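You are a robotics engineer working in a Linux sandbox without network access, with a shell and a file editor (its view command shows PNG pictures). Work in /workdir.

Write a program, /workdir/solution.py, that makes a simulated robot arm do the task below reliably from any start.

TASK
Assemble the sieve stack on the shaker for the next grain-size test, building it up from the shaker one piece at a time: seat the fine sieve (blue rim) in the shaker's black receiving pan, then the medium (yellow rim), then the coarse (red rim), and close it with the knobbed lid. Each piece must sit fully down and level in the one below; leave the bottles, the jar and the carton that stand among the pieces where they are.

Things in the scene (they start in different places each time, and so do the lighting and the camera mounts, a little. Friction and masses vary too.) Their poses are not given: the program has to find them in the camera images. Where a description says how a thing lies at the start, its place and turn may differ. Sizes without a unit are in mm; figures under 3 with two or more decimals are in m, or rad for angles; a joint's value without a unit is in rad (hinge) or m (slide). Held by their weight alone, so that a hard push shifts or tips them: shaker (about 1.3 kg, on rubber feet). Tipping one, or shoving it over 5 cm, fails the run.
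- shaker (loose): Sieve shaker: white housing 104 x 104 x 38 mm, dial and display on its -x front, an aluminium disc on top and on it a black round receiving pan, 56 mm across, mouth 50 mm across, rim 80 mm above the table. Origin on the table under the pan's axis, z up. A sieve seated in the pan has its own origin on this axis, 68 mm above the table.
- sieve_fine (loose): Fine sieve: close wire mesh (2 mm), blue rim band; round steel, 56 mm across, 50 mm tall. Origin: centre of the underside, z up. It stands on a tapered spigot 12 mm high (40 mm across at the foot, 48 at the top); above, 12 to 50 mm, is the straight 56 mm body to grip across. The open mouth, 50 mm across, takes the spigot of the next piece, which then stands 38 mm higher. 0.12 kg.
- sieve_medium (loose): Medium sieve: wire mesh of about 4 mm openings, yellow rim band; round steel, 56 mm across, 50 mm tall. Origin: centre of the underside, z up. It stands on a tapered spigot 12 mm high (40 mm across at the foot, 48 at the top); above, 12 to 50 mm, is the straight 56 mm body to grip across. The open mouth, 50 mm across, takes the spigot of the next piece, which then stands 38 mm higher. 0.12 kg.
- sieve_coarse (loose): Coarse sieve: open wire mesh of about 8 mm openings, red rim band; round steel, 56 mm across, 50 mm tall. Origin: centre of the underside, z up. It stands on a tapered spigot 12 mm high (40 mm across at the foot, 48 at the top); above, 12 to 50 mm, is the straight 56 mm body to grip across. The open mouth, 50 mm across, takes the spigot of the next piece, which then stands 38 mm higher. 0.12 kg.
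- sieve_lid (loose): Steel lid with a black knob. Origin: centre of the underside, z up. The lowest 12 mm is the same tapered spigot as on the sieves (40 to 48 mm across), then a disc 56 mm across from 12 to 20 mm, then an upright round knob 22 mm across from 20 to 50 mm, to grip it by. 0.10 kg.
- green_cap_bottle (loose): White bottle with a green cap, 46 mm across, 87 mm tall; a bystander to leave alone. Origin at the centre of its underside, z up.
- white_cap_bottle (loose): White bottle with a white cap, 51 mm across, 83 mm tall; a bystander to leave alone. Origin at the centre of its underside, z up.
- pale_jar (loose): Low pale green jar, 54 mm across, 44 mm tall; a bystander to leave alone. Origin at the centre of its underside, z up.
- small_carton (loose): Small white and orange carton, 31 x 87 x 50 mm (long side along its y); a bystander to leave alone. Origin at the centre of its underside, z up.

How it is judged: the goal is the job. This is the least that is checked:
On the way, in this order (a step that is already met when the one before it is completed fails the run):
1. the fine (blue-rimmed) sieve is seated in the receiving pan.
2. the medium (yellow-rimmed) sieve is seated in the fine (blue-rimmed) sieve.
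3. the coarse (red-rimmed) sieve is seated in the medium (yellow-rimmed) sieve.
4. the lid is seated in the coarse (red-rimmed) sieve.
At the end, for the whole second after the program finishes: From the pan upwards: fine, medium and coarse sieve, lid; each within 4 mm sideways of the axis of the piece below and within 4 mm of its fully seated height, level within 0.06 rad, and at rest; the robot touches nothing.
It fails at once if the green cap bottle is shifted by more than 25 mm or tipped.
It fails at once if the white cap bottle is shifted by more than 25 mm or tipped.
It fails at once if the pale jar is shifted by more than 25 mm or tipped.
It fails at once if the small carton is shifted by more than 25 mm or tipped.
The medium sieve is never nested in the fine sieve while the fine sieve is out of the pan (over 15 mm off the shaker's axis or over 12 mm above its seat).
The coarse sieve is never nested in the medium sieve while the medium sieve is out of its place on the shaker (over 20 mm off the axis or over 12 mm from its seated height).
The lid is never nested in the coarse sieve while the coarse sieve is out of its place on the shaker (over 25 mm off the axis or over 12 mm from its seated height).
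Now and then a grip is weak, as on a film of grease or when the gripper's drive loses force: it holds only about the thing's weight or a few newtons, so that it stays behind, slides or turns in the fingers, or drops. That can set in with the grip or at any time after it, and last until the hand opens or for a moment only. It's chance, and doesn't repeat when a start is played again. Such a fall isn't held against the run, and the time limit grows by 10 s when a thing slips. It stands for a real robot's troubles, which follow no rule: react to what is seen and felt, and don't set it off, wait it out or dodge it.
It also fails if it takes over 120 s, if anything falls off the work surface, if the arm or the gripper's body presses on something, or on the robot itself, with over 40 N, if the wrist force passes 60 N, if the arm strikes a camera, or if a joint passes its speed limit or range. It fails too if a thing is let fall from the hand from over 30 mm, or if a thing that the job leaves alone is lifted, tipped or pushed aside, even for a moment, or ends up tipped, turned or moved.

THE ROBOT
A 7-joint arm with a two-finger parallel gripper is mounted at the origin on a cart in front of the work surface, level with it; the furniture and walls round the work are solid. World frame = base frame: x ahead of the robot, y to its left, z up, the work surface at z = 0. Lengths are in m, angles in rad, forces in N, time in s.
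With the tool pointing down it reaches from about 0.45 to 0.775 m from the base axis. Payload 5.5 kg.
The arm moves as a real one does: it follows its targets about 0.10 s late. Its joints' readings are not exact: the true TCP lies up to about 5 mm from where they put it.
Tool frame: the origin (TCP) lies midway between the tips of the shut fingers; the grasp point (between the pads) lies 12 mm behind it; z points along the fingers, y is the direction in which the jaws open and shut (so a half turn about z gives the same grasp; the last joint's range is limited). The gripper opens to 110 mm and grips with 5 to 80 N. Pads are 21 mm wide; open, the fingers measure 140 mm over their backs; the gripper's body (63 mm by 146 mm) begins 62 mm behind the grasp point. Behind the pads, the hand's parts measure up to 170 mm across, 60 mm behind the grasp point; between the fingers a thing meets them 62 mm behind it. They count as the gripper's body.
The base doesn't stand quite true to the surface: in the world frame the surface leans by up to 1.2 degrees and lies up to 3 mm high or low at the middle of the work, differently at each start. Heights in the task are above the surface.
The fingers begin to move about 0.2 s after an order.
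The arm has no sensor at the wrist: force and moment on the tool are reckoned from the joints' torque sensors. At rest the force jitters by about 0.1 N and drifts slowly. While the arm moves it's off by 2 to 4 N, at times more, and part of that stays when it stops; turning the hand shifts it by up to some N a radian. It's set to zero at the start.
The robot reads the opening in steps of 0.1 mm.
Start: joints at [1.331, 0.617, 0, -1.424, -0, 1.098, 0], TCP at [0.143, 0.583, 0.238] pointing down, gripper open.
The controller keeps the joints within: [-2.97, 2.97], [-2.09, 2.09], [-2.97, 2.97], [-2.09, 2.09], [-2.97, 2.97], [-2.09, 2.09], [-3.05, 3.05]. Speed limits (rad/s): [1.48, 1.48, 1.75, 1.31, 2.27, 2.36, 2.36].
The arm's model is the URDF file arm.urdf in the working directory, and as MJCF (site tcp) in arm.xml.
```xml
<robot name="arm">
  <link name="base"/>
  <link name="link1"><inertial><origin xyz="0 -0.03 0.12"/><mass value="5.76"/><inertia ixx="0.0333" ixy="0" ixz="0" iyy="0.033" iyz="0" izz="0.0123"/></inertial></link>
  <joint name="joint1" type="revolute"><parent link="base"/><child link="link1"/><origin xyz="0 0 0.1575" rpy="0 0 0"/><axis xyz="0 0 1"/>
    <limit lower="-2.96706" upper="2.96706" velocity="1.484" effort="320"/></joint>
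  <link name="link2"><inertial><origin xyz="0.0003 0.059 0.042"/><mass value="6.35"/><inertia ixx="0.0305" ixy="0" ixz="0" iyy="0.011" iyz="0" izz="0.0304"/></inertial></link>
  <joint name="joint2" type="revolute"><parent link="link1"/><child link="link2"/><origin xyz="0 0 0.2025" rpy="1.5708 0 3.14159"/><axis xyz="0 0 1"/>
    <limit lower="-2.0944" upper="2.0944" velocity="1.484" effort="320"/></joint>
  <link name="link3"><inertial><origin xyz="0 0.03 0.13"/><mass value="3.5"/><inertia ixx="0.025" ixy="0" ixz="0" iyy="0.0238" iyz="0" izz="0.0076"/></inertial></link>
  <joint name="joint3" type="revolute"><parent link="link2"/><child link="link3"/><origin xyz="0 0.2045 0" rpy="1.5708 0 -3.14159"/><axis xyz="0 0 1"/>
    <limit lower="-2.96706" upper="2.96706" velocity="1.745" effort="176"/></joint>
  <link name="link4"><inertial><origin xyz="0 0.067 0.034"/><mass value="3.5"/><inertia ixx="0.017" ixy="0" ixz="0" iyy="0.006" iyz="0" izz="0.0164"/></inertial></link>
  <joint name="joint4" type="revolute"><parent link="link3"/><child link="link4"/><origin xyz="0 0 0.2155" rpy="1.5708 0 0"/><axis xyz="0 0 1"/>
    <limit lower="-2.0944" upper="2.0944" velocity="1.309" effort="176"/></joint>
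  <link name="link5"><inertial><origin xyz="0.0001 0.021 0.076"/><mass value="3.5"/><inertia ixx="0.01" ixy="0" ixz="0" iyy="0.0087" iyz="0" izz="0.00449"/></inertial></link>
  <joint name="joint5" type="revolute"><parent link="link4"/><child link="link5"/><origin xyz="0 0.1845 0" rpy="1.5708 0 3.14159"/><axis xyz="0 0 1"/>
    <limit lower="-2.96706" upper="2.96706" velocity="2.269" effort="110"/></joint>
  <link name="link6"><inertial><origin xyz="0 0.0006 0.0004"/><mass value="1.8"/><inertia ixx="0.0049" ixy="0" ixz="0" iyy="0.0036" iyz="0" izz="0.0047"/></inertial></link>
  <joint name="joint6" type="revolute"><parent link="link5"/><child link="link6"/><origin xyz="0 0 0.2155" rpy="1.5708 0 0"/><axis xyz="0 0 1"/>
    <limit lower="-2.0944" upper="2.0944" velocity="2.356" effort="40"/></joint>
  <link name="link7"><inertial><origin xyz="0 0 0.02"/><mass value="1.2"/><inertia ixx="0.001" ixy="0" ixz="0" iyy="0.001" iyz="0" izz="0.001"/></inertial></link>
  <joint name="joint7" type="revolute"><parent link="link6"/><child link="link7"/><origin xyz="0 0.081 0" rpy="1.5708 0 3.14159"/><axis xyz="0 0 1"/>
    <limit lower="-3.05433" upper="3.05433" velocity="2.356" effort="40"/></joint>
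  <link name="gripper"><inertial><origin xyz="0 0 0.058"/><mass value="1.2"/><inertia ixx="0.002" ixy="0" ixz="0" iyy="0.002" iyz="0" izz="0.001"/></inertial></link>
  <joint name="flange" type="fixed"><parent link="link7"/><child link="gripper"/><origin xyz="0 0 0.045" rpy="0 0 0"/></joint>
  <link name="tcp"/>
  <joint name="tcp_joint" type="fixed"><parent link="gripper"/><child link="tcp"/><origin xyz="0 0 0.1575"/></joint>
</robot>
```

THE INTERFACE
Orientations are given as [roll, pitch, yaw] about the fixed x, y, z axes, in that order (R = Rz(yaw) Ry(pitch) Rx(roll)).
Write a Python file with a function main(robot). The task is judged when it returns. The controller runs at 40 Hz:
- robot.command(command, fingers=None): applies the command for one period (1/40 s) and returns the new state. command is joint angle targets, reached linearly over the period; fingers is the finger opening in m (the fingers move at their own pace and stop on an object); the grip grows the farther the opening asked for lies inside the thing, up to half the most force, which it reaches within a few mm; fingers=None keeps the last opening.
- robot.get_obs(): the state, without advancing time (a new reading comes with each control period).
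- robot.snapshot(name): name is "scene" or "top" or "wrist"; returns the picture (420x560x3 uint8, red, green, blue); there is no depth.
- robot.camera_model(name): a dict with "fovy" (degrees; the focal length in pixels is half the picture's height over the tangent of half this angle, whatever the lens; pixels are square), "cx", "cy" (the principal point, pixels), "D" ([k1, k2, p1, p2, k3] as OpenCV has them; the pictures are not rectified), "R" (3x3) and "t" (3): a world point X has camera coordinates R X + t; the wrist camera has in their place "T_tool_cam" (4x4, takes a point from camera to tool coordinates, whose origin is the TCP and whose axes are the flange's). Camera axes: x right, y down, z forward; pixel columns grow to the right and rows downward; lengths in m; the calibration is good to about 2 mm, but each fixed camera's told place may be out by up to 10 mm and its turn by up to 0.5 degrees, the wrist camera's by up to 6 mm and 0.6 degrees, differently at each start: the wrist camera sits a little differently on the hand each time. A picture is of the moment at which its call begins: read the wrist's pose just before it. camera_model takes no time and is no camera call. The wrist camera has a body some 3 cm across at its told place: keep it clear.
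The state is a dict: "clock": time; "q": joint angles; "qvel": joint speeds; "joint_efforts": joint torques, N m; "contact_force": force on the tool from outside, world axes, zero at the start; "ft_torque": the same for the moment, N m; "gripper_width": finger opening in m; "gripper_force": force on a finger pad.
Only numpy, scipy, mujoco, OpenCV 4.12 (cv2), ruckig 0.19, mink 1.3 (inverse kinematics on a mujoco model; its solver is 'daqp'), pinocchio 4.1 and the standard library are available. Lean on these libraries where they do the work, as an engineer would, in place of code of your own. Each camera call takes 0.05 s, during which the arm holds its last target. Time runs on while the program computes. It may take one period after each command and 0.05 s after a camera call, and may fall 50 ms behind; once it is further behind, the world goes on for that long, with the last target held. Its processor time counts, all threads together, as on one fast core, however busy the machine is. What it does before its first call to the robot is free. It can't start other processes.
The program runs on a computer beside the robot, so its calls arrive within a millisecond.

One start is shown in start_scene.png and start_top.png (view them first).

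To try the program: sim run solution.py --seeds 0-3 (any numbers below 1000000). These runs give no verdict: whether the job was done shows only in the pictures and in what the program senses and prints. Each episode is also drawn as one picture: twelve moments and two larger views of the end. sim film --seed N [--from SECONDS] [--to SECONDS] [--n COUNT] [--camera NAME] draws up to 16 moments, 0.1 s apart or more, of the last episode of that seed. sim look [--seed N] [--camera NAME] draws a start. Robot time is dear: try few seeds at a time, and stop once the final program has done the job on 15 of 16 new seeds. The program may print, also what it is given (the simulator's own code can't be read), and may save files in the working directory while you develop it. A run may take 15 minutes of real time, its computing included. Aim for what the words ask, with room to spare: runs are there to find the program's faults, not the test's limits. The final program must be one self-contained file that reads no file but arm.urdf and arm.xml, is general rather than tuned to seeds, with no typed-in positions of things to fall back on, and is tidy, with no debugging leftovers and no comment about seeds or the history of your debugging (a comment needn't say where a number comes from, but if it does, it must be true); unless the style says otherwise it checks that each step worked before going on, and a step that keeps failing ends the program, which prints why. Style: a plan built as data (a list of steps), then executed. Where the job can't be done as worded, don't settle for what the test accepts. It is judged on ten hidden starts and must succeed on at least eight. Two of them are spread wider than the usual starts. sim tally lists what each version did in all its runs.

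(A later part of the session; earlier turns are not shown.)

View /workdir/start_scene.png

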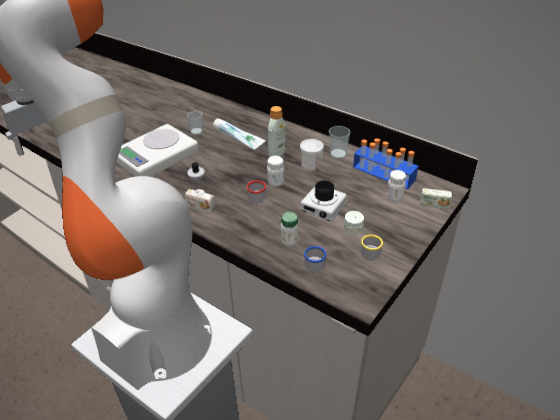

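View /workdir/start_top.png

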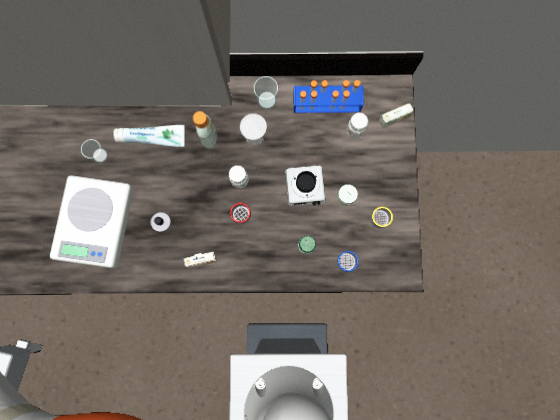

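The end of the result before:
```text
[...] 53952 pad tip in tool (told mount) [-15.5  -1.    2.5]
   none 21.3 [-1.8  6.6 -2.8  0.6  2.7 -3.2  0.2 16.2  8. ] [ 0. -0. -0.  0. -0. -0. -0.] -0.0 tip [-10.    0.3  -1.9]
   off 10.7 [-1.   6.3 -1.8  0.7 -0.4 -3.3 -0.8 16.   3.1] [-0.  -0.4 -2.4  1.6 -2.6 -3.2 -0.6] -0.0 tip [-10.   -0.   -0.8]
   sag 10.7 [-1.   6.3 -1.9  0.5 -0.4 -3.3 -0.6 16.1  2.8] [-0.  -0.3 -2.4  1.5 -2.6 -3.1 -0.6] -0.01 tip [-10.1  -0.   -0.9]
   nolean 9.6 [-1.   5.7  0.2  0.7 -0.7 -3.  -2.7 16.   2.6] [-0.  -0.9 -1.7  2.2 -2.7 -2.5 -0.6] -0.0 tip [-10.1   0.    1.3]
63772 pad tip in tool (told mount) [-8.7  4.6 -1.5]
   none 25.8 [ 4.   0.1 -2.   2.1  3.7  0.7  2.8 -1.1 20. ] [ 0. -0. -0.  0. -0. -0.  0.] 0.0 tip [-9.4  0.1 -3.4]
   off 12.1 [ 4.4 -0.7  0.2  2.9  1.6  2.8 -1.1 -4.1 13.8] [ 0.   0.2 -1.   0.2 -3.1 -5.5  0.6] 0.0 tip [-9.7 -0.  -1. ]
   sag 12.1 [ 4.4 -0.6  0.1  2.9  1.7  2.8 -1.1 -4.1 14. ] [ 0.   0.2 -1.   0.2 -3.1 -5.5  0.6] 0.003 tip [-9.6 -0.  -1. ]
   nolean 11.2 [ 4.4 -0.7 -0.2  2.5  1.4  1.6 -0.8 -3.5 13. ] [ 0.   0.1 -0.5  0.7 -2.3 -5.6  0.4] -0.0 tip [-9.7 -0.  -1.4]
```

```bash
cd /workdir; cp solution.py dev/v1.py; python3 - <<'E'
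s=open('solution.py').read()
def rep(a,b):
    global s
    assert s.count(a)==1,(s.count(a),a)
    s=s.replace(a,b)
def between(a,b,new):
    global s
    i=s.index(a);k=s.index(b,i) if b else len(s)
    s=s[:i]+new+s[k:]
rep("from dataclasses import dataclass\n","from collections import Counter\nfrom dataclasses import dataclass\n")
rep("from ruckig import InputParameter, Ruckig, Trajectory","from ruckig import ControlInterface, InputParameter, OutputParameter, Result, Ruckig")
rep('''        self.elbow_up.set_target(np.zeros(7))
''','''        self.elbow_up.set_target(np.zeros(7))
        self.offset = np.zeros(7)     # true joint angles minus their readings
''')
rep('''    def forward(self, q):
        self.config.update(q)''','''    def forward(self, q):
        self.config.update(q + self.offset)''')
rep('''    def inverse(self, T, q):
        self.config.update(q)''','''    def inverse(self, T, q):
        self.config.update(q + self.offset)''')
rep("q = self.config.q.copy()","q = self.config.q - self.offset")
rep('''    boxes = [((-0.032''','''    boxes = [((-0.050, -0.050, -0.26), (0.050, 0.050, -0.157)),
             ((-0.032''')
between("    def move(self, goal, speed","    def measured_frame",'''    def move(self, goal, speed=0.5, accel=1.5, stop=None):
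        """Go to the goal; returns False if stop() cut the move short."""
        start = self.pose
        if np.abs(goal - start).max() < 1e-4:
            return True
        path, length = self.joint_path(start, goal, self.q)
        effort = (np.abs(path(np.linspace(0, 1, 30), 1)) / JOINT_SPEED).max() + 1e-6
        profile, request, result = Ruckig(1, DT), InputParameter(1), OutputParameter(1)
        request.current_position, request.target_position = [0.0], [1.0]
        request.max_velocity = [min(speed / length, 0.8 / effort)]
        request.max_acceleration = [min(accel / length, 3.0 / effort)]
        request.max_jerk = [10 * request.max_acceleration[0]]
        status, stopped = Result.Working, False
        while status == Result.Working:
            status = profile.update(request, result)
            result.pass_to_input(request)
            share = min(result.new_position[0], 1.0)
            self.q, self.pose = path(share), start + share * (goal - start)
            self.tick()
            if stop and not stopped and stop():
                if result.new_velocity[0] * length < 0.07:      # slow enough to halt at once
                    return False
                request.control_interface, stopped = ControlInterface.Velocity, True
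        return not stopped

    def feel_down(self, z, speed, limit):
        """Lower the hand to height z; returns True if it met a force of `limit` before that."""
        lift = [self.state["contact_force"][2]]

        def touched():
            lift.append(self.state["contact_force"][2])
            margin = 3.0 if len(lift) < 10 else 0.0     # setting off disturbs the reading
            return lift[-1] - np.median(lift[-20:]) > limit + margin

        if self.move(at_height(self.pose, z), speed, 0.6, touched):
            if not any(self.tick() or touched() for _ in range(4)):
                return False
        self.move(at_height(self.pose, self.measured_frame()[2, 3] + 0.0002), 0.2, 3.0)
        return True

''')
rep("    tool: np.ndarray      # world frame","    q: np.ndarray")
between("class Obstacles:","",open('dev/tail.py').read()) if False else None
open('dev/head.py','w').write(s[:s.index("class Obstacles:")])
E
cat > dev/tail.py <<'E'
class Obstacles:
    """Whatever the hand must keep clear of, as heights over the cells of a HeightMap."""

    def __init__(self, grid, heights):
        self.grid, self.heights = grid, heights
        self.columns = np.c_[grid.xy[heights > 0], heights[heights > 0]]

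    def tallest_within(self, radius):
        size = 2 * round(radius / self.grid.CELL) + 1
        return cv2.dilate(self.heights, cv2.getStructuringElement(cv2.MORPH_ELLIPSE, (size, size)))

    def floor(self, opening, load=0.0):
        """Lowest safe TCP height over each cell, with a load hanging below the fingertips."""
        under_fingers = self.tallest_within(max(opening / 2 + 0.02, RADIUS + 0.012))
        return np.maximum(under_fingers + load + 0.018, self.tallest_within(0.096) - 0.06)

    def along(self, floor, start, end):
        """The floor's values along straight lines; start and end broadcast against each other."""
        shares = np.linspace(0, 1, 120)[:, None]
        xy = start[..., None, :2] * (1 - shares) + end[..., None, :2] * shares
        cells = ((xy - self.grid.ORIGIN) / self.grid.CELL).round().astype(int)
        return floor[cells[..., 1].clip(0, floor.shape[0] - 1), cells[..., 0].clip(0, floor.shape[1] - 1)]

    def passing_height(self, start, end, opening, load=0.0):
        return min(float(self.along(self.floor(opening, load), start, end).max()), CEILING)

    def clearances(self, p, opening):
        """Distance from each box of the upright hand to the nearest column."""
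        near = self.columns[np.linalg.norm(self.columns[:, :2] - p[:2], axis=1) < 0.13]
        points = apply(np.linalg.inv(hand_frame(p)), near)
        boxes = hand_boxes(opening)
        gaps = np.maximum(boxes[:, None, 0] - points, points - boxes[:, None, 1]).clip(0)
        gaps[..., 2] = (points[:, 2] - boxes[:, None, 1, 2]).clip(0)
        return np.linalg.norm(gaps, axis=2).min(1, initial=1.0)


# ---------------------------------------------------------------- the job

class Assembler:
    def __init__(self, robot, kinematics):
        self.arm = Arm(robot, kinematics)
        self.wrist = Camera(robot, "wrist")
        self.told_mount = self.wrist.mount
        self.fixed_views = [(camera, camera.take())
                            for camera in (Camera(robot, "top"), Camera(robot, "scene"))]
        self.scan_views = []
        self.sightings = {}
        self.place = {}       # origin of each part
        self.stack = [PAN]
        self.map = self.clutter = self.work_area = None
        self.grip_width = None

    def say(self, text):
        print(f"{self.arm.state['clock']:6.1f} s  {text}")

    # ---- seeing

    def look(self):
        self.arm.settle()
        q = self.arm.robot.get_obs()["q"]
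        return View(self.wrist.take(), q)

    def camera_frame(self, view):
        return np.linalg.solve(self.arm.bench, self.arm.kin.forward(view.q) @ self.wrist.mount)

    def sight(self, view, part, z=0.0):
        camera = self.camera_frame(view)
        for pixels in outlines(view.image, part.colour):
            if part.colour == "black" and not on_bright_metal(view.image, pixels):
                continue
            sighting = fit_upright(view, self.wrist.rays(pixels), camera, part, z)
            if sighting:
                yield sighting

    def sight_near(self, view, part, position, tolerance):
        for sighting in self.sight(view, part, position[2]):
            if np.linalg.norm(sighting.position - position) < tolerance:
                return sighting
        return None

    def adjust(self):
        """Fit camera mount, bench plane, joint offsets and the parts' places to all sightings."""
        spread = np.r_[4, 4, 4, 7, 7, 7, 5, 14, 14, np.full(7, 3)]      # mm and mrad

        def adopt(x):
            x = x / 1000
            self.wrist.mount = self.told_mount @ transform(x[:3], x[3:6])
            self.arm.bench = transform((0.55, 0, x[6]), (x[7], x[8], 0)) @ transform((-0.55, 0, 0))
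            self.arm.kin.offset = x[9:16]
            self.place = dict(zip(PARTS, x[16:].reshape(-1, 3)))

        def errors(x):
            adopt(x)
            terms = [x[:16] / spread, x[18::3] / 0.7]
            for part, origin in self.place.items():
                for seen in self.sightings[part]:
                    camera = self.camera_frame(seen.view)
                    camera[:3, 3] -= origin
                    error = outline_errors(seen.rays, camera, part.cylinder)
                    terms.append((error - error.mean()) / (0.0007 * np.sqrt(len(error))))
            return np.concatenate(terms)

        start = np.concatenate([np.zeros(16)] + [[*self.place[p][:2] * 1000, 0] for p in PARTS])
        fit = least_squares(errors, start, method="lm", ftol=1e-3)
        adopt(fit.x)
        self.arm.pose[:3] = self.arm.measured_frame()[:3, 3]
        print("DBG adjust", fit.x[:16].round(1).tolist(), round(fit.cost,1), [len(self.sightings[p]) for p in PARTS])

    def register(self, camera, image):
        """A fixed camera's projection matrix, shifted so that the sieves' rims fall into place."""
        matrix = camera.K @ np.linalg.solve(camera.mount, self.arm.bench)[:3]
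        rim = np.array([0.0265 * direction(a) for a in np.arange(32) * np.pi / 16]) + FINE.top * UP
        shifts = np.mgrid[-14:14.5:0.5, -14:14.5:0.5].reshape(2, -1).T
        match = 0
        for part in (FINE, MEDIUM, COARSE):
            pixels = (project(matrix, self.place[part] + rim) + shifts[:, None]).astype(np.float32)
            match += cv2.remap(colour_score(image, part.colour).clip(0, 1.5), pixels, None,
                               cv2.INTER_LINEAR).mean(1)
        du, dv = shifts[match.argmax()]
        return np.array([[1, 0, du], [0, 1, dv], [0, 0, 1]]) @ matrix if match.max() > 1 else None

    def wrist_matrix(self, view):
        return self.wrist.K @ np.linalg.inv(self.camera_frame(view))[:3]

    def build_map(self):
        """Map everything on the bench but the pieces, which are tracked by their places."""
        self.map = HeightMap()
        for view in self.scan_views:
            bare = bench_mask(view.image, np.s_[:240:4, ::4])
            bare = cv2.morphologyEx(bare, cv2.MORPH_OPEN, np.ones((7, 7)))
            bare[305:] = bare[225:, :170] = bare[225:, 390:] = 0     # the hand itself
            self.map.carve(self.wrist_matrix(view), bare)
        for camera, image in self.fixed_views:
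            matrix = self.register(camera, image)
            if matrix is None:
                continue
            ground = self.map.xy[20:-20:3, 10:-10:3].reshape(-1, 2)
            u, v = project(matrix, np.c_[ground, np.zeros(len(ground))]).astype(int).T
            bare = bench_mask(image, (v.clip(0, HEIGHT - 1), u.clip(0, WIDTH - 1)))
            self.map.carve(matrix, cv2.erode(bare, np.ones((3, 3))))
        clutter = self.map.heights()
        for part in PIECES:
            clutter[self.map.within(self.place[part], RADIUS + 0.008)] = 0
        _, labels, stats, _ = cv2.connectedComponentsWithStats((clutter > 0).astype(np.uint8))
        clutter = np.where(stats[labels, cv2.CC_STAT_AREA] * (labels > 0) < 20, 0, clutter.clip(0.05))
        housing = self.map.within(self.place[PAN], 0.07)
        clutter[housing] = clutter[housing].clip(0, 0.045)
        self.clutter = cv2.dilate(clutter, cv2.getStructuringElement(cv2.MORPH_CROSS, (3, 3)))

    def obstacles(self, without=None):
        heights = self.clutter.copy()
        for part, origin in self.place.items():
            if part is not without:
                covered = self.map.within(origin, RADIUS + 0.002)
                heights[covered] = heights[covered].clip(origin[2] + part.top)
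        return Obstacles(self.map, heights)

    def slip_in_hand(self, part):
        """How the held piece has shifted (tool x, slide, turn), or None if it is not to be seen."""
        image = self.look().image
        nominal = np.linalg.solve(self.wrist.mount, held_frame(part, (0, 0, 0)))
        if part is LID:
            cylinder, spread = (RADIUS, 0.02, 0.02), (0.0002, 0.02, 0.003)
            candidates = lid_edge(image, self.wrist.K @ nominal[:3])
        else:
            cylinder, spread = part.cylinder, (0.005, 0.02, 0.3)
            candidates = outlines(image, part.colour)
        for pixels in candidates:
            rays = self.wrist.rays(pixels)

            def errors(slip):
                camera = np.linalg.solve(held_frame(part, slip), self.wrist.mount)
                return np.r_[outline_errors(rays, camera, cylinder), 0.002 * slip / spread]

            slip, kept = robust_fit(errors, np.zeros(3), 0.005)
            print("DBG slip", (slip*1000).round(1), kept.mean().round(2))
            if kept.mean() > 0.65 and np.abs(slip[:2]).max() < 0.03:
                return slip
        return None

    # ---- moving

    def travel(self, goal):
        """Take the empty hand up, across and down to the goal."""
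        arm = self.arm
        height = self.obstacles().passing_height(arm.pose, goal, FULL_OPEN)
        if arm.pose[2] < height - 0.003:
            arm.move(at_height(arm.pose, height))
        arm.opening = FULL_OPEN
        if goal[2] < height - 0.003:
            arm.move(at_height(goal, height))
        arm.move(goal)

    def look_down_on(self, origin, top, heading, height, lean=0.0):
        """A view from over a part, the fingertips `height` above its top or as low as is safe."""
        tilt = lean * direction(heading)[:2]
        camera = hand_frame(pose((0, 0, 0), heading, tilt)) @ self.wrist.mount
        position = origin - camera[:3, 3] + 0.025 * direction(heading)
        position[:2] *= np.clip(np.hypot(*position[:2]), *REACH) / np.hypot(*position[:2])
        safe = self.obstacles().passing_height(position, position, FULL_OPEN)
        position[2] = min(max(origin[2] + top + height, safe + 0.08 * abs(lean)), CEILING)
        self.travel(pose(position, heading, tilt))
        return self.look()

    def best_heading(self, position, opening, without):
        """The heading at which the hand has most room, and the least turn if there is a choice."""
        obstacles = self.obstacles(without)
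        bearings = azimuth(position), azimuth(self.place[PAN])
        options = []
        for heading in np.arange(max(bearings) - WRIST_TURN, min(bearings) + WRIST_TURN, 0.08):
            room = obstacles.clearances(pose(position, heading), opening)
            merit = min(room.min(), 0.02) + 0.3 * room.clip(0, 0.03).mean()
            options.append((merit - 0.001 * abs(heading - self.arm.pose[3]), heading, room.min()))
        _, heading, room = max(options)
        print("DBG heading", round(heading,2), "room", round(room*1000,1))
        if room < 0.002:
            raise StepFailed(f"no room for the hand at {position.round(3)}")
        return heading

    def low_route(self, part):
        """Legs (x, y, TCP height) to beside the shaker, round obstacles rather than over them."""
        start, axis = self.arm.pose[:2], self.place[PAN][:2]
        distance = np.linalg.norm(start - axis)
        if distance < STANDOFF + 0.03:
            return []
        obstacles = self.obstacles(part)
        floor = obstacles.floor(part.grip_width, part.grip_height)
        low, high = self.work_area

        def usable(points):
            reach = np.linalg.norm(points, axis=1)
            return points[np.all((points > low) & (points < high), axis=1)
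                          & (reach > REACH[0]) & (reach < REACH[1])]

        def cost(a, b):
            height = obstacles.along(floor, a, b).max(-1)
            length = np.linalg.norm(a - b, axis=-1)
            return length + (height - floor.min()) * (2 + 25 * length) + 0.06 * (length > 0)

        ring = np.array([direction(a)[:2] for a in np.arange(24) * np.pi / 12])
        ends = np.vstack([axis + (start - axis) * STANDOFF / distance, usable(axis + STANDOFF * ring)])
        vias = np.vstack([start, usable(self.map.xy[::6, ::6].reshape(-1, 2))])
        total = cost(start, vias)[:, None] + cost(vias[:, None], ends)
        via, end = np.unravel_index(total.argmin(), total.shape)
        corners = [start, vias[via], ends[end]] if via else [start, ends[end]]
        return [(*b, obstacles.along(floor, a, b).max()) for a, b in zip(corners, corners[1:])]

    def grip_failing(self):
        state = self.arm.state
        return state["gripper_force"] < 25 or abs(state["gripper_width"] - self.grip_width) > 0.003

    def holding(self):
        state = self.arm.state
        return self.grip_width is not None and state["gripper_width"] > self.arm.opening + 0.004

    def move_loaded(self, goal, speed=0.25):
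        if not self.arm.move(goal, speed, 0.8, self.grip_failing):
            raise StepFailed("the grip gave way")

    def let_go(self, part):
        self.arm.set_fingers(part.grip_width + 0.016)
        self.grip_width = None

    # ---- steps

    def survey(self):
        """Scan the bench along two arcs, the hand turned opposite ways, and find every part."""
        for reach, turn, sweep in ((0.50, np.pi / 2, np.linspace(0.66, -0.62, 6)),
                                   (0.68, -np.pi / 2, np.linspace(-0.38, 0.60, 6))):
            for angle in sweep:
                self.arm.move(pose(reach * direction(angle) + 0.25 * UP, angle + turn))
                self.scan_views.append(self.look())
        for part in PARTS:
            seen = [s for view in self.scan_views for s in self.sight(view, part)]
            groups = [[b for b in seen if np.linalg.norm(a.position - b.position) < 0.025]
                      for a in seen]
            if not groups:
                raise StepFailed(f"the {part.name} is not to be seen")
            self.sightings[part] = max(groups, key=len)
            self.place[part] = np.mean([s.position for s in self.sightings[part]], axis=0)
        self.adjust()
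        self.build_map()
        places = np.array(list(self.place.values()))[:, :2]
        self.work_area = places.min(0) - 0.01, places.max(0) + (0.1, 0.01)

    def calibrate(self):
        """Look at the pan from near and far, turned and leaning, to pin down the camera's mount."""
        ahead = azimuth(self.place[PAN])
        for turn, height, lean in ((-1.5, 0.04, 0), (0, 0.12, 0.3), (0, 0.12, -0.3), (1.5, 0.04, 0)):
            view = self.look_down_on(self.place[PAN], PAN.top, ahead + turn, height, lean)
            sighting = self.sight_near(view, PAN, self.place[PAN], 0.015)
            if not sighting:
                raise StepFailed("the pan is not where the scan put it")
            self.sightings[PAN].append(sighting)
        self.adjust()

    def pick(self, part):
        arm = self.arm
        opening = part.grip_width + 0.016
        grasp = self.place[part] + part.grip_height * UP
        heading = self.best_heading(grasp, opening, part)
        height = self.obstacles().passing_height(grasp, grasp, FULL_OPEN)
        self.travel(pose((*grasp[:2], max(height, grasp[2] + 0.08)), heading))
        sighting = self.sight_near(self.look(), part, self.place[part], 0.02)
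        if not sighting:
            raise StepFailed(f"the {part.name} is not where it was")
        print("DBG pick", ((sighting.position-self.place[part])*1000).round(1), round((sighting.oversize)*1000,2))
        self.place[part] = sighting.position
        grasp = pose(sighting.position + part.grip_height * UP, heading)
        arm.opening = opening
        arm.move(at_height(grasp, arm.pose[2]))
        arm.move(at_height(grasp, grasp[2] + 0.032))
        if arm.feel_down(grasp[2], 0.06, 7.0):
            raise StepFailed(f"the hand touched something on its way to the {part.name}")
        arm.set_fingers(part.grip_width - 0.01)
        self.grip_width = arm.state["gripper_width"]
        if abs(self.grip_width - part.grip_width) > 0.003:
            raise StepFailed(f"the fingers closed to {self.grip_width * 1000:.0f} mm")

    def carry(self, part):
        """Bring the piece to the shaker low over bare bench, so that a drop does no harm."""
        arm = self.arm
        route = self.low_route(part)
        print("DBG route", np.round(route,3).tolist())
        for x, y, height in route:
            if abs(arm.pose[2] - height) > 0.003:
                self.move_loaded(at_height(arm.pose, height))
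            self.move_loaded(pose((x, y, height), arm.pose[3]))
        seat = self.seat_position()
        height = self.obstacles(part).passing_height(arm.pose, seat, part.grip_width, part.grip_height)
        self.move_loaded(at_height(arm.pose, height))
        slip = self.slip_in_hand(part)
        if slip is None or np.any(np.abs(slip) > SLIP_LIMIT):
            raise StepFailed(f"the {part.name} has shifted in the fingers")
        heading = self.best_heading(seat + part.grip_height * UP, part.grip_width + 0.016, self.stack[-1])
        self.move_loaded(pose((*seat[:2], height), heading))

    def seat_position(self):
        below = self.stack[-1]
        return self.place[below] + (below.top - SPIGOT) * UP

    def insert(self, part):
        arm, seat = self.arm, self.seat_position()
        slip = self.slip_in_hand(part)
        goal = pose(seat + part.grip_height * UP, arm.pose[3])
        arm.move(at_height(goal, goal[2] + SPIGOT + 0.004), 0.25, 0.8)
        t = arm.feel_down(goal[2] + 0.003, 0.014, 3.0) or arm.feel_down(goal[2] - 0.004, 0.005, 2.5)
        print(f"DBG touch {t} {(arm.pose[2]-goal[2])*1000:.1f} {arm.state['contact_force'].round(1)}")
        self.let_go(part)
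        self.place[part] = seat
        arm.move(at_height(arm.pose, seat[2] + part.top + 0.025))

    def confirm(self, part):
        seat = self.seat_position()
        view = self.look_down_on(seat, part.top, self.arm.pose[3], 0.03)
        sighting = self.sight_near(view, part, seat, 0.003)
        if not sighting:
            raise StepFailed(f"the {part.name} is not seated")
        print("DBG seated", ((sighting.position-seat)*1000).round(1), round((sighting.oversize)*1000,2))
        self.place[part] = sighting.position
        self.stack.append(part)

    def recover(self, part):
        arm = self.arm
        arm.wait(0.2)
        if self.holding():
            arm.feel_down(part.grip_height, 0.03, 3.0)
        self.let_go(part)
        here = np.array([*arm.pose[:2], 0])
        arm.move(at_height(arm.pose, max(arm.pose[2], 0.15)))
        for lean in (0, 0.3, -0.3):
            view = self.look_down_on(here, 0.05, arm.pose[3], 0.17, lean)
            for sighting in self.sight(view, part):
                self.place[part] = sighting.position
                return
        raise StepFailed("lost")


@dataclass(frozen=True)
class Step:
    title: str
    action: object
    part: Part = None


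PLAN = [Step("scan the bench", Assembler.survey), Step("calibrate on the pan", Assembler.calibrate)]
for piece in PIECES:
    PLAN += [Step(f"pick up the {piece.name}", Assembler.pick, piece),
             Step(f"carry the {piece.name} over the stack", Assembler.carry, piece),
             Step(f"lower the {piece.name} into its seat", Assembler.insert, piece),
             Step(f"check that the {piece.name} is seated", Assembler.confirm, piece)]


def execute(job, plan):
    """Run the steps in order; after a failure, recover and go on with the lowest missing piece."""
    failures, index = Counter(), 0
    while index < len(plan):
        step = plan[index]
        try:
            step.action(job, *filter(None, [step.part]))
            index += 1
        except StepFailed as failure:
            job.say(f"could not {step.title}: {failure}")
            failures[step.part] += 1
            if failures[step.part] > RETRIES:
                raise
            job.recover(step.part)
            index = next((i for i, s in enumerate(plan) if s.part and s.part not in job.stack), len(plan))


def main(robot):
    kinematics = Kinematics()
    job = Assembler(robot, kinematics)
    try:
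        execute(job, PLAN)
        job.say("the stack is complete")
    except StepFailed as failure:
        job.say(f"giving up: {failure}")
E
python3 - <<'E'
s=open('/workdir/dev/head.py').read()
s=s.replace("PARTS = (PAN, FINE, MEDIUM, COARSE, LID)","PIECES = (FINE, MEDIUM, COARSE, LID)\nPARTS = (PAN, *PIECES)")
s=s.replace("UP = np.array","""REACH = (0.42, 0.75)  # for free moves with the hand pointing down
WRIST_TURN = 2.85     # either way from the camera facing outward
STANDOFF = 0.135      # from the pan's axis: where a carried piece is raised
SLIP_LIMIT = np.array([0.002, 0.003, 0.07])     # tool x, slide, turn
RETRIES = 4
UP = np.array""")
s=s.replace('''def hand_boxes(''','''def held_frame(part, slip):
    """A held piece's frame in the tool frame; it may have shifted and turned between the pads."""
    x, slide, turn = slip
    return (transform((x, 0, slide - 0.012), (0, turn, 0))
            @ transform((0, 0, part.grip_height + 0.012)) @ np.diag([-1.0, 1, -1, 1]))


def hand_boxes(''')
s=s.replace('''def on_bright_metal(''','''def lid_edge(image, matrix):
    """The edge of a held lid's disc on the camera's side; `matrix` projects the lid's frame."""
    seed, left, right = project(matrix, np.array([(0.017, 0, 0.02), (0.023, 0.016, 0.02),
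                                                  (0.023, -0.016, 0.02)])).astype(int).tolist()
    disc = np.zeros((HEIGHT + 2, WIDTH + 2), np.uint8)
    cv2.floodFill(cv2.blur(image, (3, 3)), disc, seed, 0, (16,) * 3, (16,) * 3,
                  cv2.FLOODFILL_MASK_ONLY | cv2.FLOODFILL_FIXED_RANGE | 4)
    disc = cv2.morphologyEx(disc[1:-1, 1:-1], cv2.MORPH_OPEN, np.ones((7, 7)))
    columns = np.arange(*sorted((left[0], right[0])), 2)
    if disc[:, columns].any(0).all():
        yield np.c_[columns, disc[:, columns].argmax(0) - 1.5]


def on_bright_metal(''')
open('/workdir/solution.py','w').write(s+open('/workdir/dev/tail.py').read())
E
cat > dev/t2.py <<'E'
from rp import *
import time
for key in (22148,67724,31831,53952,63772):
    r=load(key);F=Fake(r);j=S.Assembler(F,kin);kin.offset=np.zeros(7);t=time.time()
    j.survey();t1=time.time();j.calibrate();print(key,t1-t,time.time()-t1)
    for i in range(18,len(r['snap'])):
        n=(i-18)%6;p=S.PIECES[(i-18)//6]
        if n in(1,2,3,4): F.i=i;print(p.name,n,end=' ');print('   ->',j.slip_in_hand(p) is not None)
    for p in S.PIECES:
        j.arm.pose[:2]=j.place[p][:2];t=time.time();print(np.round(j.low_route(p),3).tolist(),round(time.time()-t,3))
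E
cd dev; python3 t2.py | grep -v "^   -> True"
```

```text
DBG adjust [0.1, -2.3, -1.5, 1.6, -5.0, -5.8, -1.4, 13.6, 1.1, -0.0, -0.9, -0.9, 2.7, -2.4, -3.0, -0.8] 11.2 [4, 3, 5, 3, 3]
DBG adjust [0.0, -2.4, -2.2, 0.5, -4.0, -4.8, -1.2, 13.6, 3.4, -0.0, -0.1, -1.1, 0.7, -3.0, -4.9, -0.6] 13.8 [8, 3, 5, 3, 3]
22148 0.639298677444458 0.33332109451293945
fine sieve 1 DBG slip [-0.  3. 20.] 0.88
fine sieve 2 DBG slip [ -43.5 -115.5   -7.7] 0.97
   -> False
fine sieve 3    -> False
fine sieve 4    -> False
[[0.615, -0.071, 0.042]] 0.045
[[0.54, -0.008, 0.042], [0.536, -0.043, 0.12]] 0.031
[] 0.0
[[0.479, -0.054, 0.12]] 0.029
DBG adjust [1.0, 2.1, 0.6, 3.0, 1.4, 0.3, -0.0, 6.7, -12.9, -0.0, 0.2, -1.5, 1.0, -2.3, -1.2, 0.0] 11.8 [4, 4, 4, 4, 3]
DBG adjust [-0.2, 1.7, 2.0, 3.5, 3.9, 1.6, -2.2, 7.1, -13.4, -0.0, 0.2, -1.7, 1.2, -2.9, -4.3, 0.1] 15.7 [8, 4, 4, 4, 3]
67724 0.6393251419067383 0.3612387180328369
fine sieve 1 DBG slip [ 0.1  1.8 22.4] 0.93
fine sieve 2 DBG slip [ 0.1  1.8 23.1] 0.93
fine sieve 3 DBG slip [ 0.2  1.9 23.6] 0.93
fine sieve 4 DBG slip [ 0.4  2.  32.1] 0.93
medium sieve 1 DBG slip [ 1.   5.2 40.5] 0.91
medium sieve 2 DBG slip [ 1.1  5.5 40.5] 0.93
medium sieve 3 DBG slip [ 1.2  5.5 45.7] 0.93
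medium sieve 4 DBG slip [ 1.2  5.5 42.4] 0.93
coarse sieve 1 DBG slip [ 0.6  3.5 31.4] 0.93
coarse sieve 2 DBG slip [ 0.8  3.8 41. ] 0.93
coarse sieve 3 DBG slip [ 0.9  3.9 43.1] 0.93
coarse sieve 4 DBG slip [ 0.8  3.7 40.3] 0.93
lid 1 DBG slip [ 0.1 -0.8  0.5] 1.0
lid 2 DBG slip [ 0.1 -1.1  0.4] 0.93
lid 3 DBG slip [ 0.1 -1.1  0.5] 1.0
lid 4 DBG slip [ 0.1 -1.1  0.5] 1.0
[[0.583, -0.159, 0.042]] 0.031
[[0.521, 0.065, 0.042]] 0.025
[] 0.0
[[0.516, 0.208, 0.05], [0.551, 0.089, 0.094]] 0.025
DBG adjust [1.1, 3.0, 0.2, 3.1, -0.9, 2.9, -1.0, -0.7, 10.7, 0.0, -1.0, -0.5, 2.0, -0.8, -2.0, 0.6] 10.6 [2, 3, 3, 4, 4]
DBG adjust [0.3, 4.5, -4.5, 3.7, 1.3, 5.2, 2.8, -1.1, 11.7, -0.0, 0.1, -0.6, 0.3, -2.3, -4.6, 0.9] 14.6 [6, 3, 3, 4, 4]
31831 0.5609664916992188 0.29996490478515625
fine sieve 1 DBG slip [ 0.7  3.5 42. ] 0.96
fine sieve 2 DBG slip [ 0.5  3.2 34.1] 0.96
fine sieve 3 DBG slip [ 0.7  3.4 39. ] 0.96
fine sieve 4 DBG slip [ 0.8  3.5 45.1] 0.96
medium sieve 1 DBG slip [ 1.1  5.4 50.4] 0.96
medium sieve 2 DBG slip [ 1.2  5.4 54.2] 0.96
medium sieve 3 DBG slip [ 1.1  5.2 48.9] 0.96
medium sieve 4 DBG slip [ 1.2  5.3 54.6] 0.96
coarse sieve 1 DBG slip [ 0.6  3.5 22.3] 0.96
coarse sieve 2 DBG slip [ -1.  176.1   8.7] 0.99
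   -> False
coarse sieve 3    -> False
coarse sieve 4    -> False
[[0.588, -0.224, 0.05], [0.508, 0.056, 0.092]] 0.017
[] 0.0
[[0.516, 0.016, 0.092], [0.48, 0.035, 0.042]] 0.017
[[0.506, 0.054, 0.044]] 0.016
DBG adjust [-1.8, 5.8, 0.2, -0.2, 2.7, -4.6, -2.1, 15.9, 3.3, -0.0, -0.6, -0.6, 1.0, -1.1, -0.9, -1.0] 7.7 [2, 2, 3, 3, 2]
DBG adjust [-1.0, 6.3, -1.8, 0.7, -0.5, -3.3, -0.8, 16.0, 3.2, -0.0, -0.4, -2.4, 1.6, -2.6, -3.2, -0.6] 10.8 [6, 2, 3, 3, 2]
53952 0.5274736881256104 0.28478503227233887
fine sieve 1 DBG slip [-0.1  0.4 39.7] 0.98
fine sieve 2 DBG slip [ 0.1  0.3 49.5] 0.96
fine sieve 3 DBG slip [ 0.1  0.6 41.7] 0.98
fine sieve 4 DBG slip [ 0.2  0.6 45.9] 0.98
medium sieve 1 DBG slip [-0.2  1.6 38.1] 0.96
medium sieve 2 DBG slip [-0.4  1.6 28.7] 0.96
medium sieve 3 DBG slip [-0.4  1.7 25. ] 0.96
medium sieve 4 DBG slip [-0.4  1.5 28.3] 0.96
coarse sieve 1 DBG slip [-0.6  0.6 38.5] 0.96
coarse sieve 2 DBG slip [-0.5  0.9 41.5] 0.96
coarse sieve 3 DBG slip [-0.4  0.9 44.6] 0.98
coarse sieve 4 DBG slip [-0.5  0.9 41.8] 0.98
lid 1 DBG slip [ 0.  -1.   0.3] 1.0
lid 2 DBG slip [ 0.  -0.6  0.2] 1.0
lid 3 DBG slip [ 0.1 -1.5  0.4] 1.0
lid 4 DBG slip [ 0.1 -1.8  0.3] 1.0
[[0.516, 0.352, 0.12], [0.629, -0.123, 0.112]] 0.018
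[] 0.0
[[0.684, -0.104, 0.042], [0.69, -0.123, 0.12]] 0.017
[[0.54, -0.056, 0.05], [0.591, -0.138, 0.114]] 0.017
DBG adjust [4.1, -0.8, 0.1, 1.9, 2.4, 0.5, 0.4, -3.9, 11.6, -0.0, -0.4, -0.7, 1.4, -0.8, -1.3, 0.1] 8.0 [2, 4, 3, 2, 2]
DBG adjust [4.4, -0.7, 0.2, 2.9, 1.6, 2.8, -1.1, -4.1, 13.8, -0.0, 0.2, -1.0, 0.2, -3.1, -5.5, 0.6] 12.1 [6, 4, 3, 2, 2]
63772 0.49774956703186035 0.27876925468444824
fine sieve 1 DBG slip [ 0.2  3.5 38.4] 0.93
fine sieve 2 DBG slip [ 0.1  3.4 36.2] 0.93
fine sieve 3 DBG slip [ 0.3  3.7 41.9] 0.93
fine sieve 4 DBG slip [ 0.4  3.7 41.3] 0.93
medium sieve 1 DBG slip [ 0.8  4.4 39.5] 0.93
medium sieve 2 DBG slip [ 0.6  4.3 37.5] 0.93
medium sieve 3 DBG slip [ 0.7  4.4 36.2] 0.93
medium sieve 4 DBG slip [ 0.8  4.4 42.1] 0.93
coarse sieve 1 DBG slip [ 0.3  3.9 49.4] 0.93
coarse sieve 2 DBG slip [ 0.1  3.9 41. ] 0.93
coarse sieve 3 DBG slip [ 0.3  4.2 47.5] 0.93
coarse sieve 4 DBG slip [ 0.2  3.7 32.2] 0.93
lid 1 DBG slip [0.1 2.4 0.4] 1.0
lid 2 DBG slip [0.1 2.1 0.4] 1.0
lid 3 DBG slip [0.1 2.2 0.4] 1.0
lid 4 DBG slip [0.1 2.2 0.4] 1.0
[[0.54, 0.088, 0.11], [0.524, -0.082, 0.042]] 0.023
[] 0.0
[[0.516, -0.032, 0.042], [0.541, -0.085, 0.042]] 0.022
[[0.54, 0.208, 0.12], [0.506, -0.08, 0.094]] 0.02
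```

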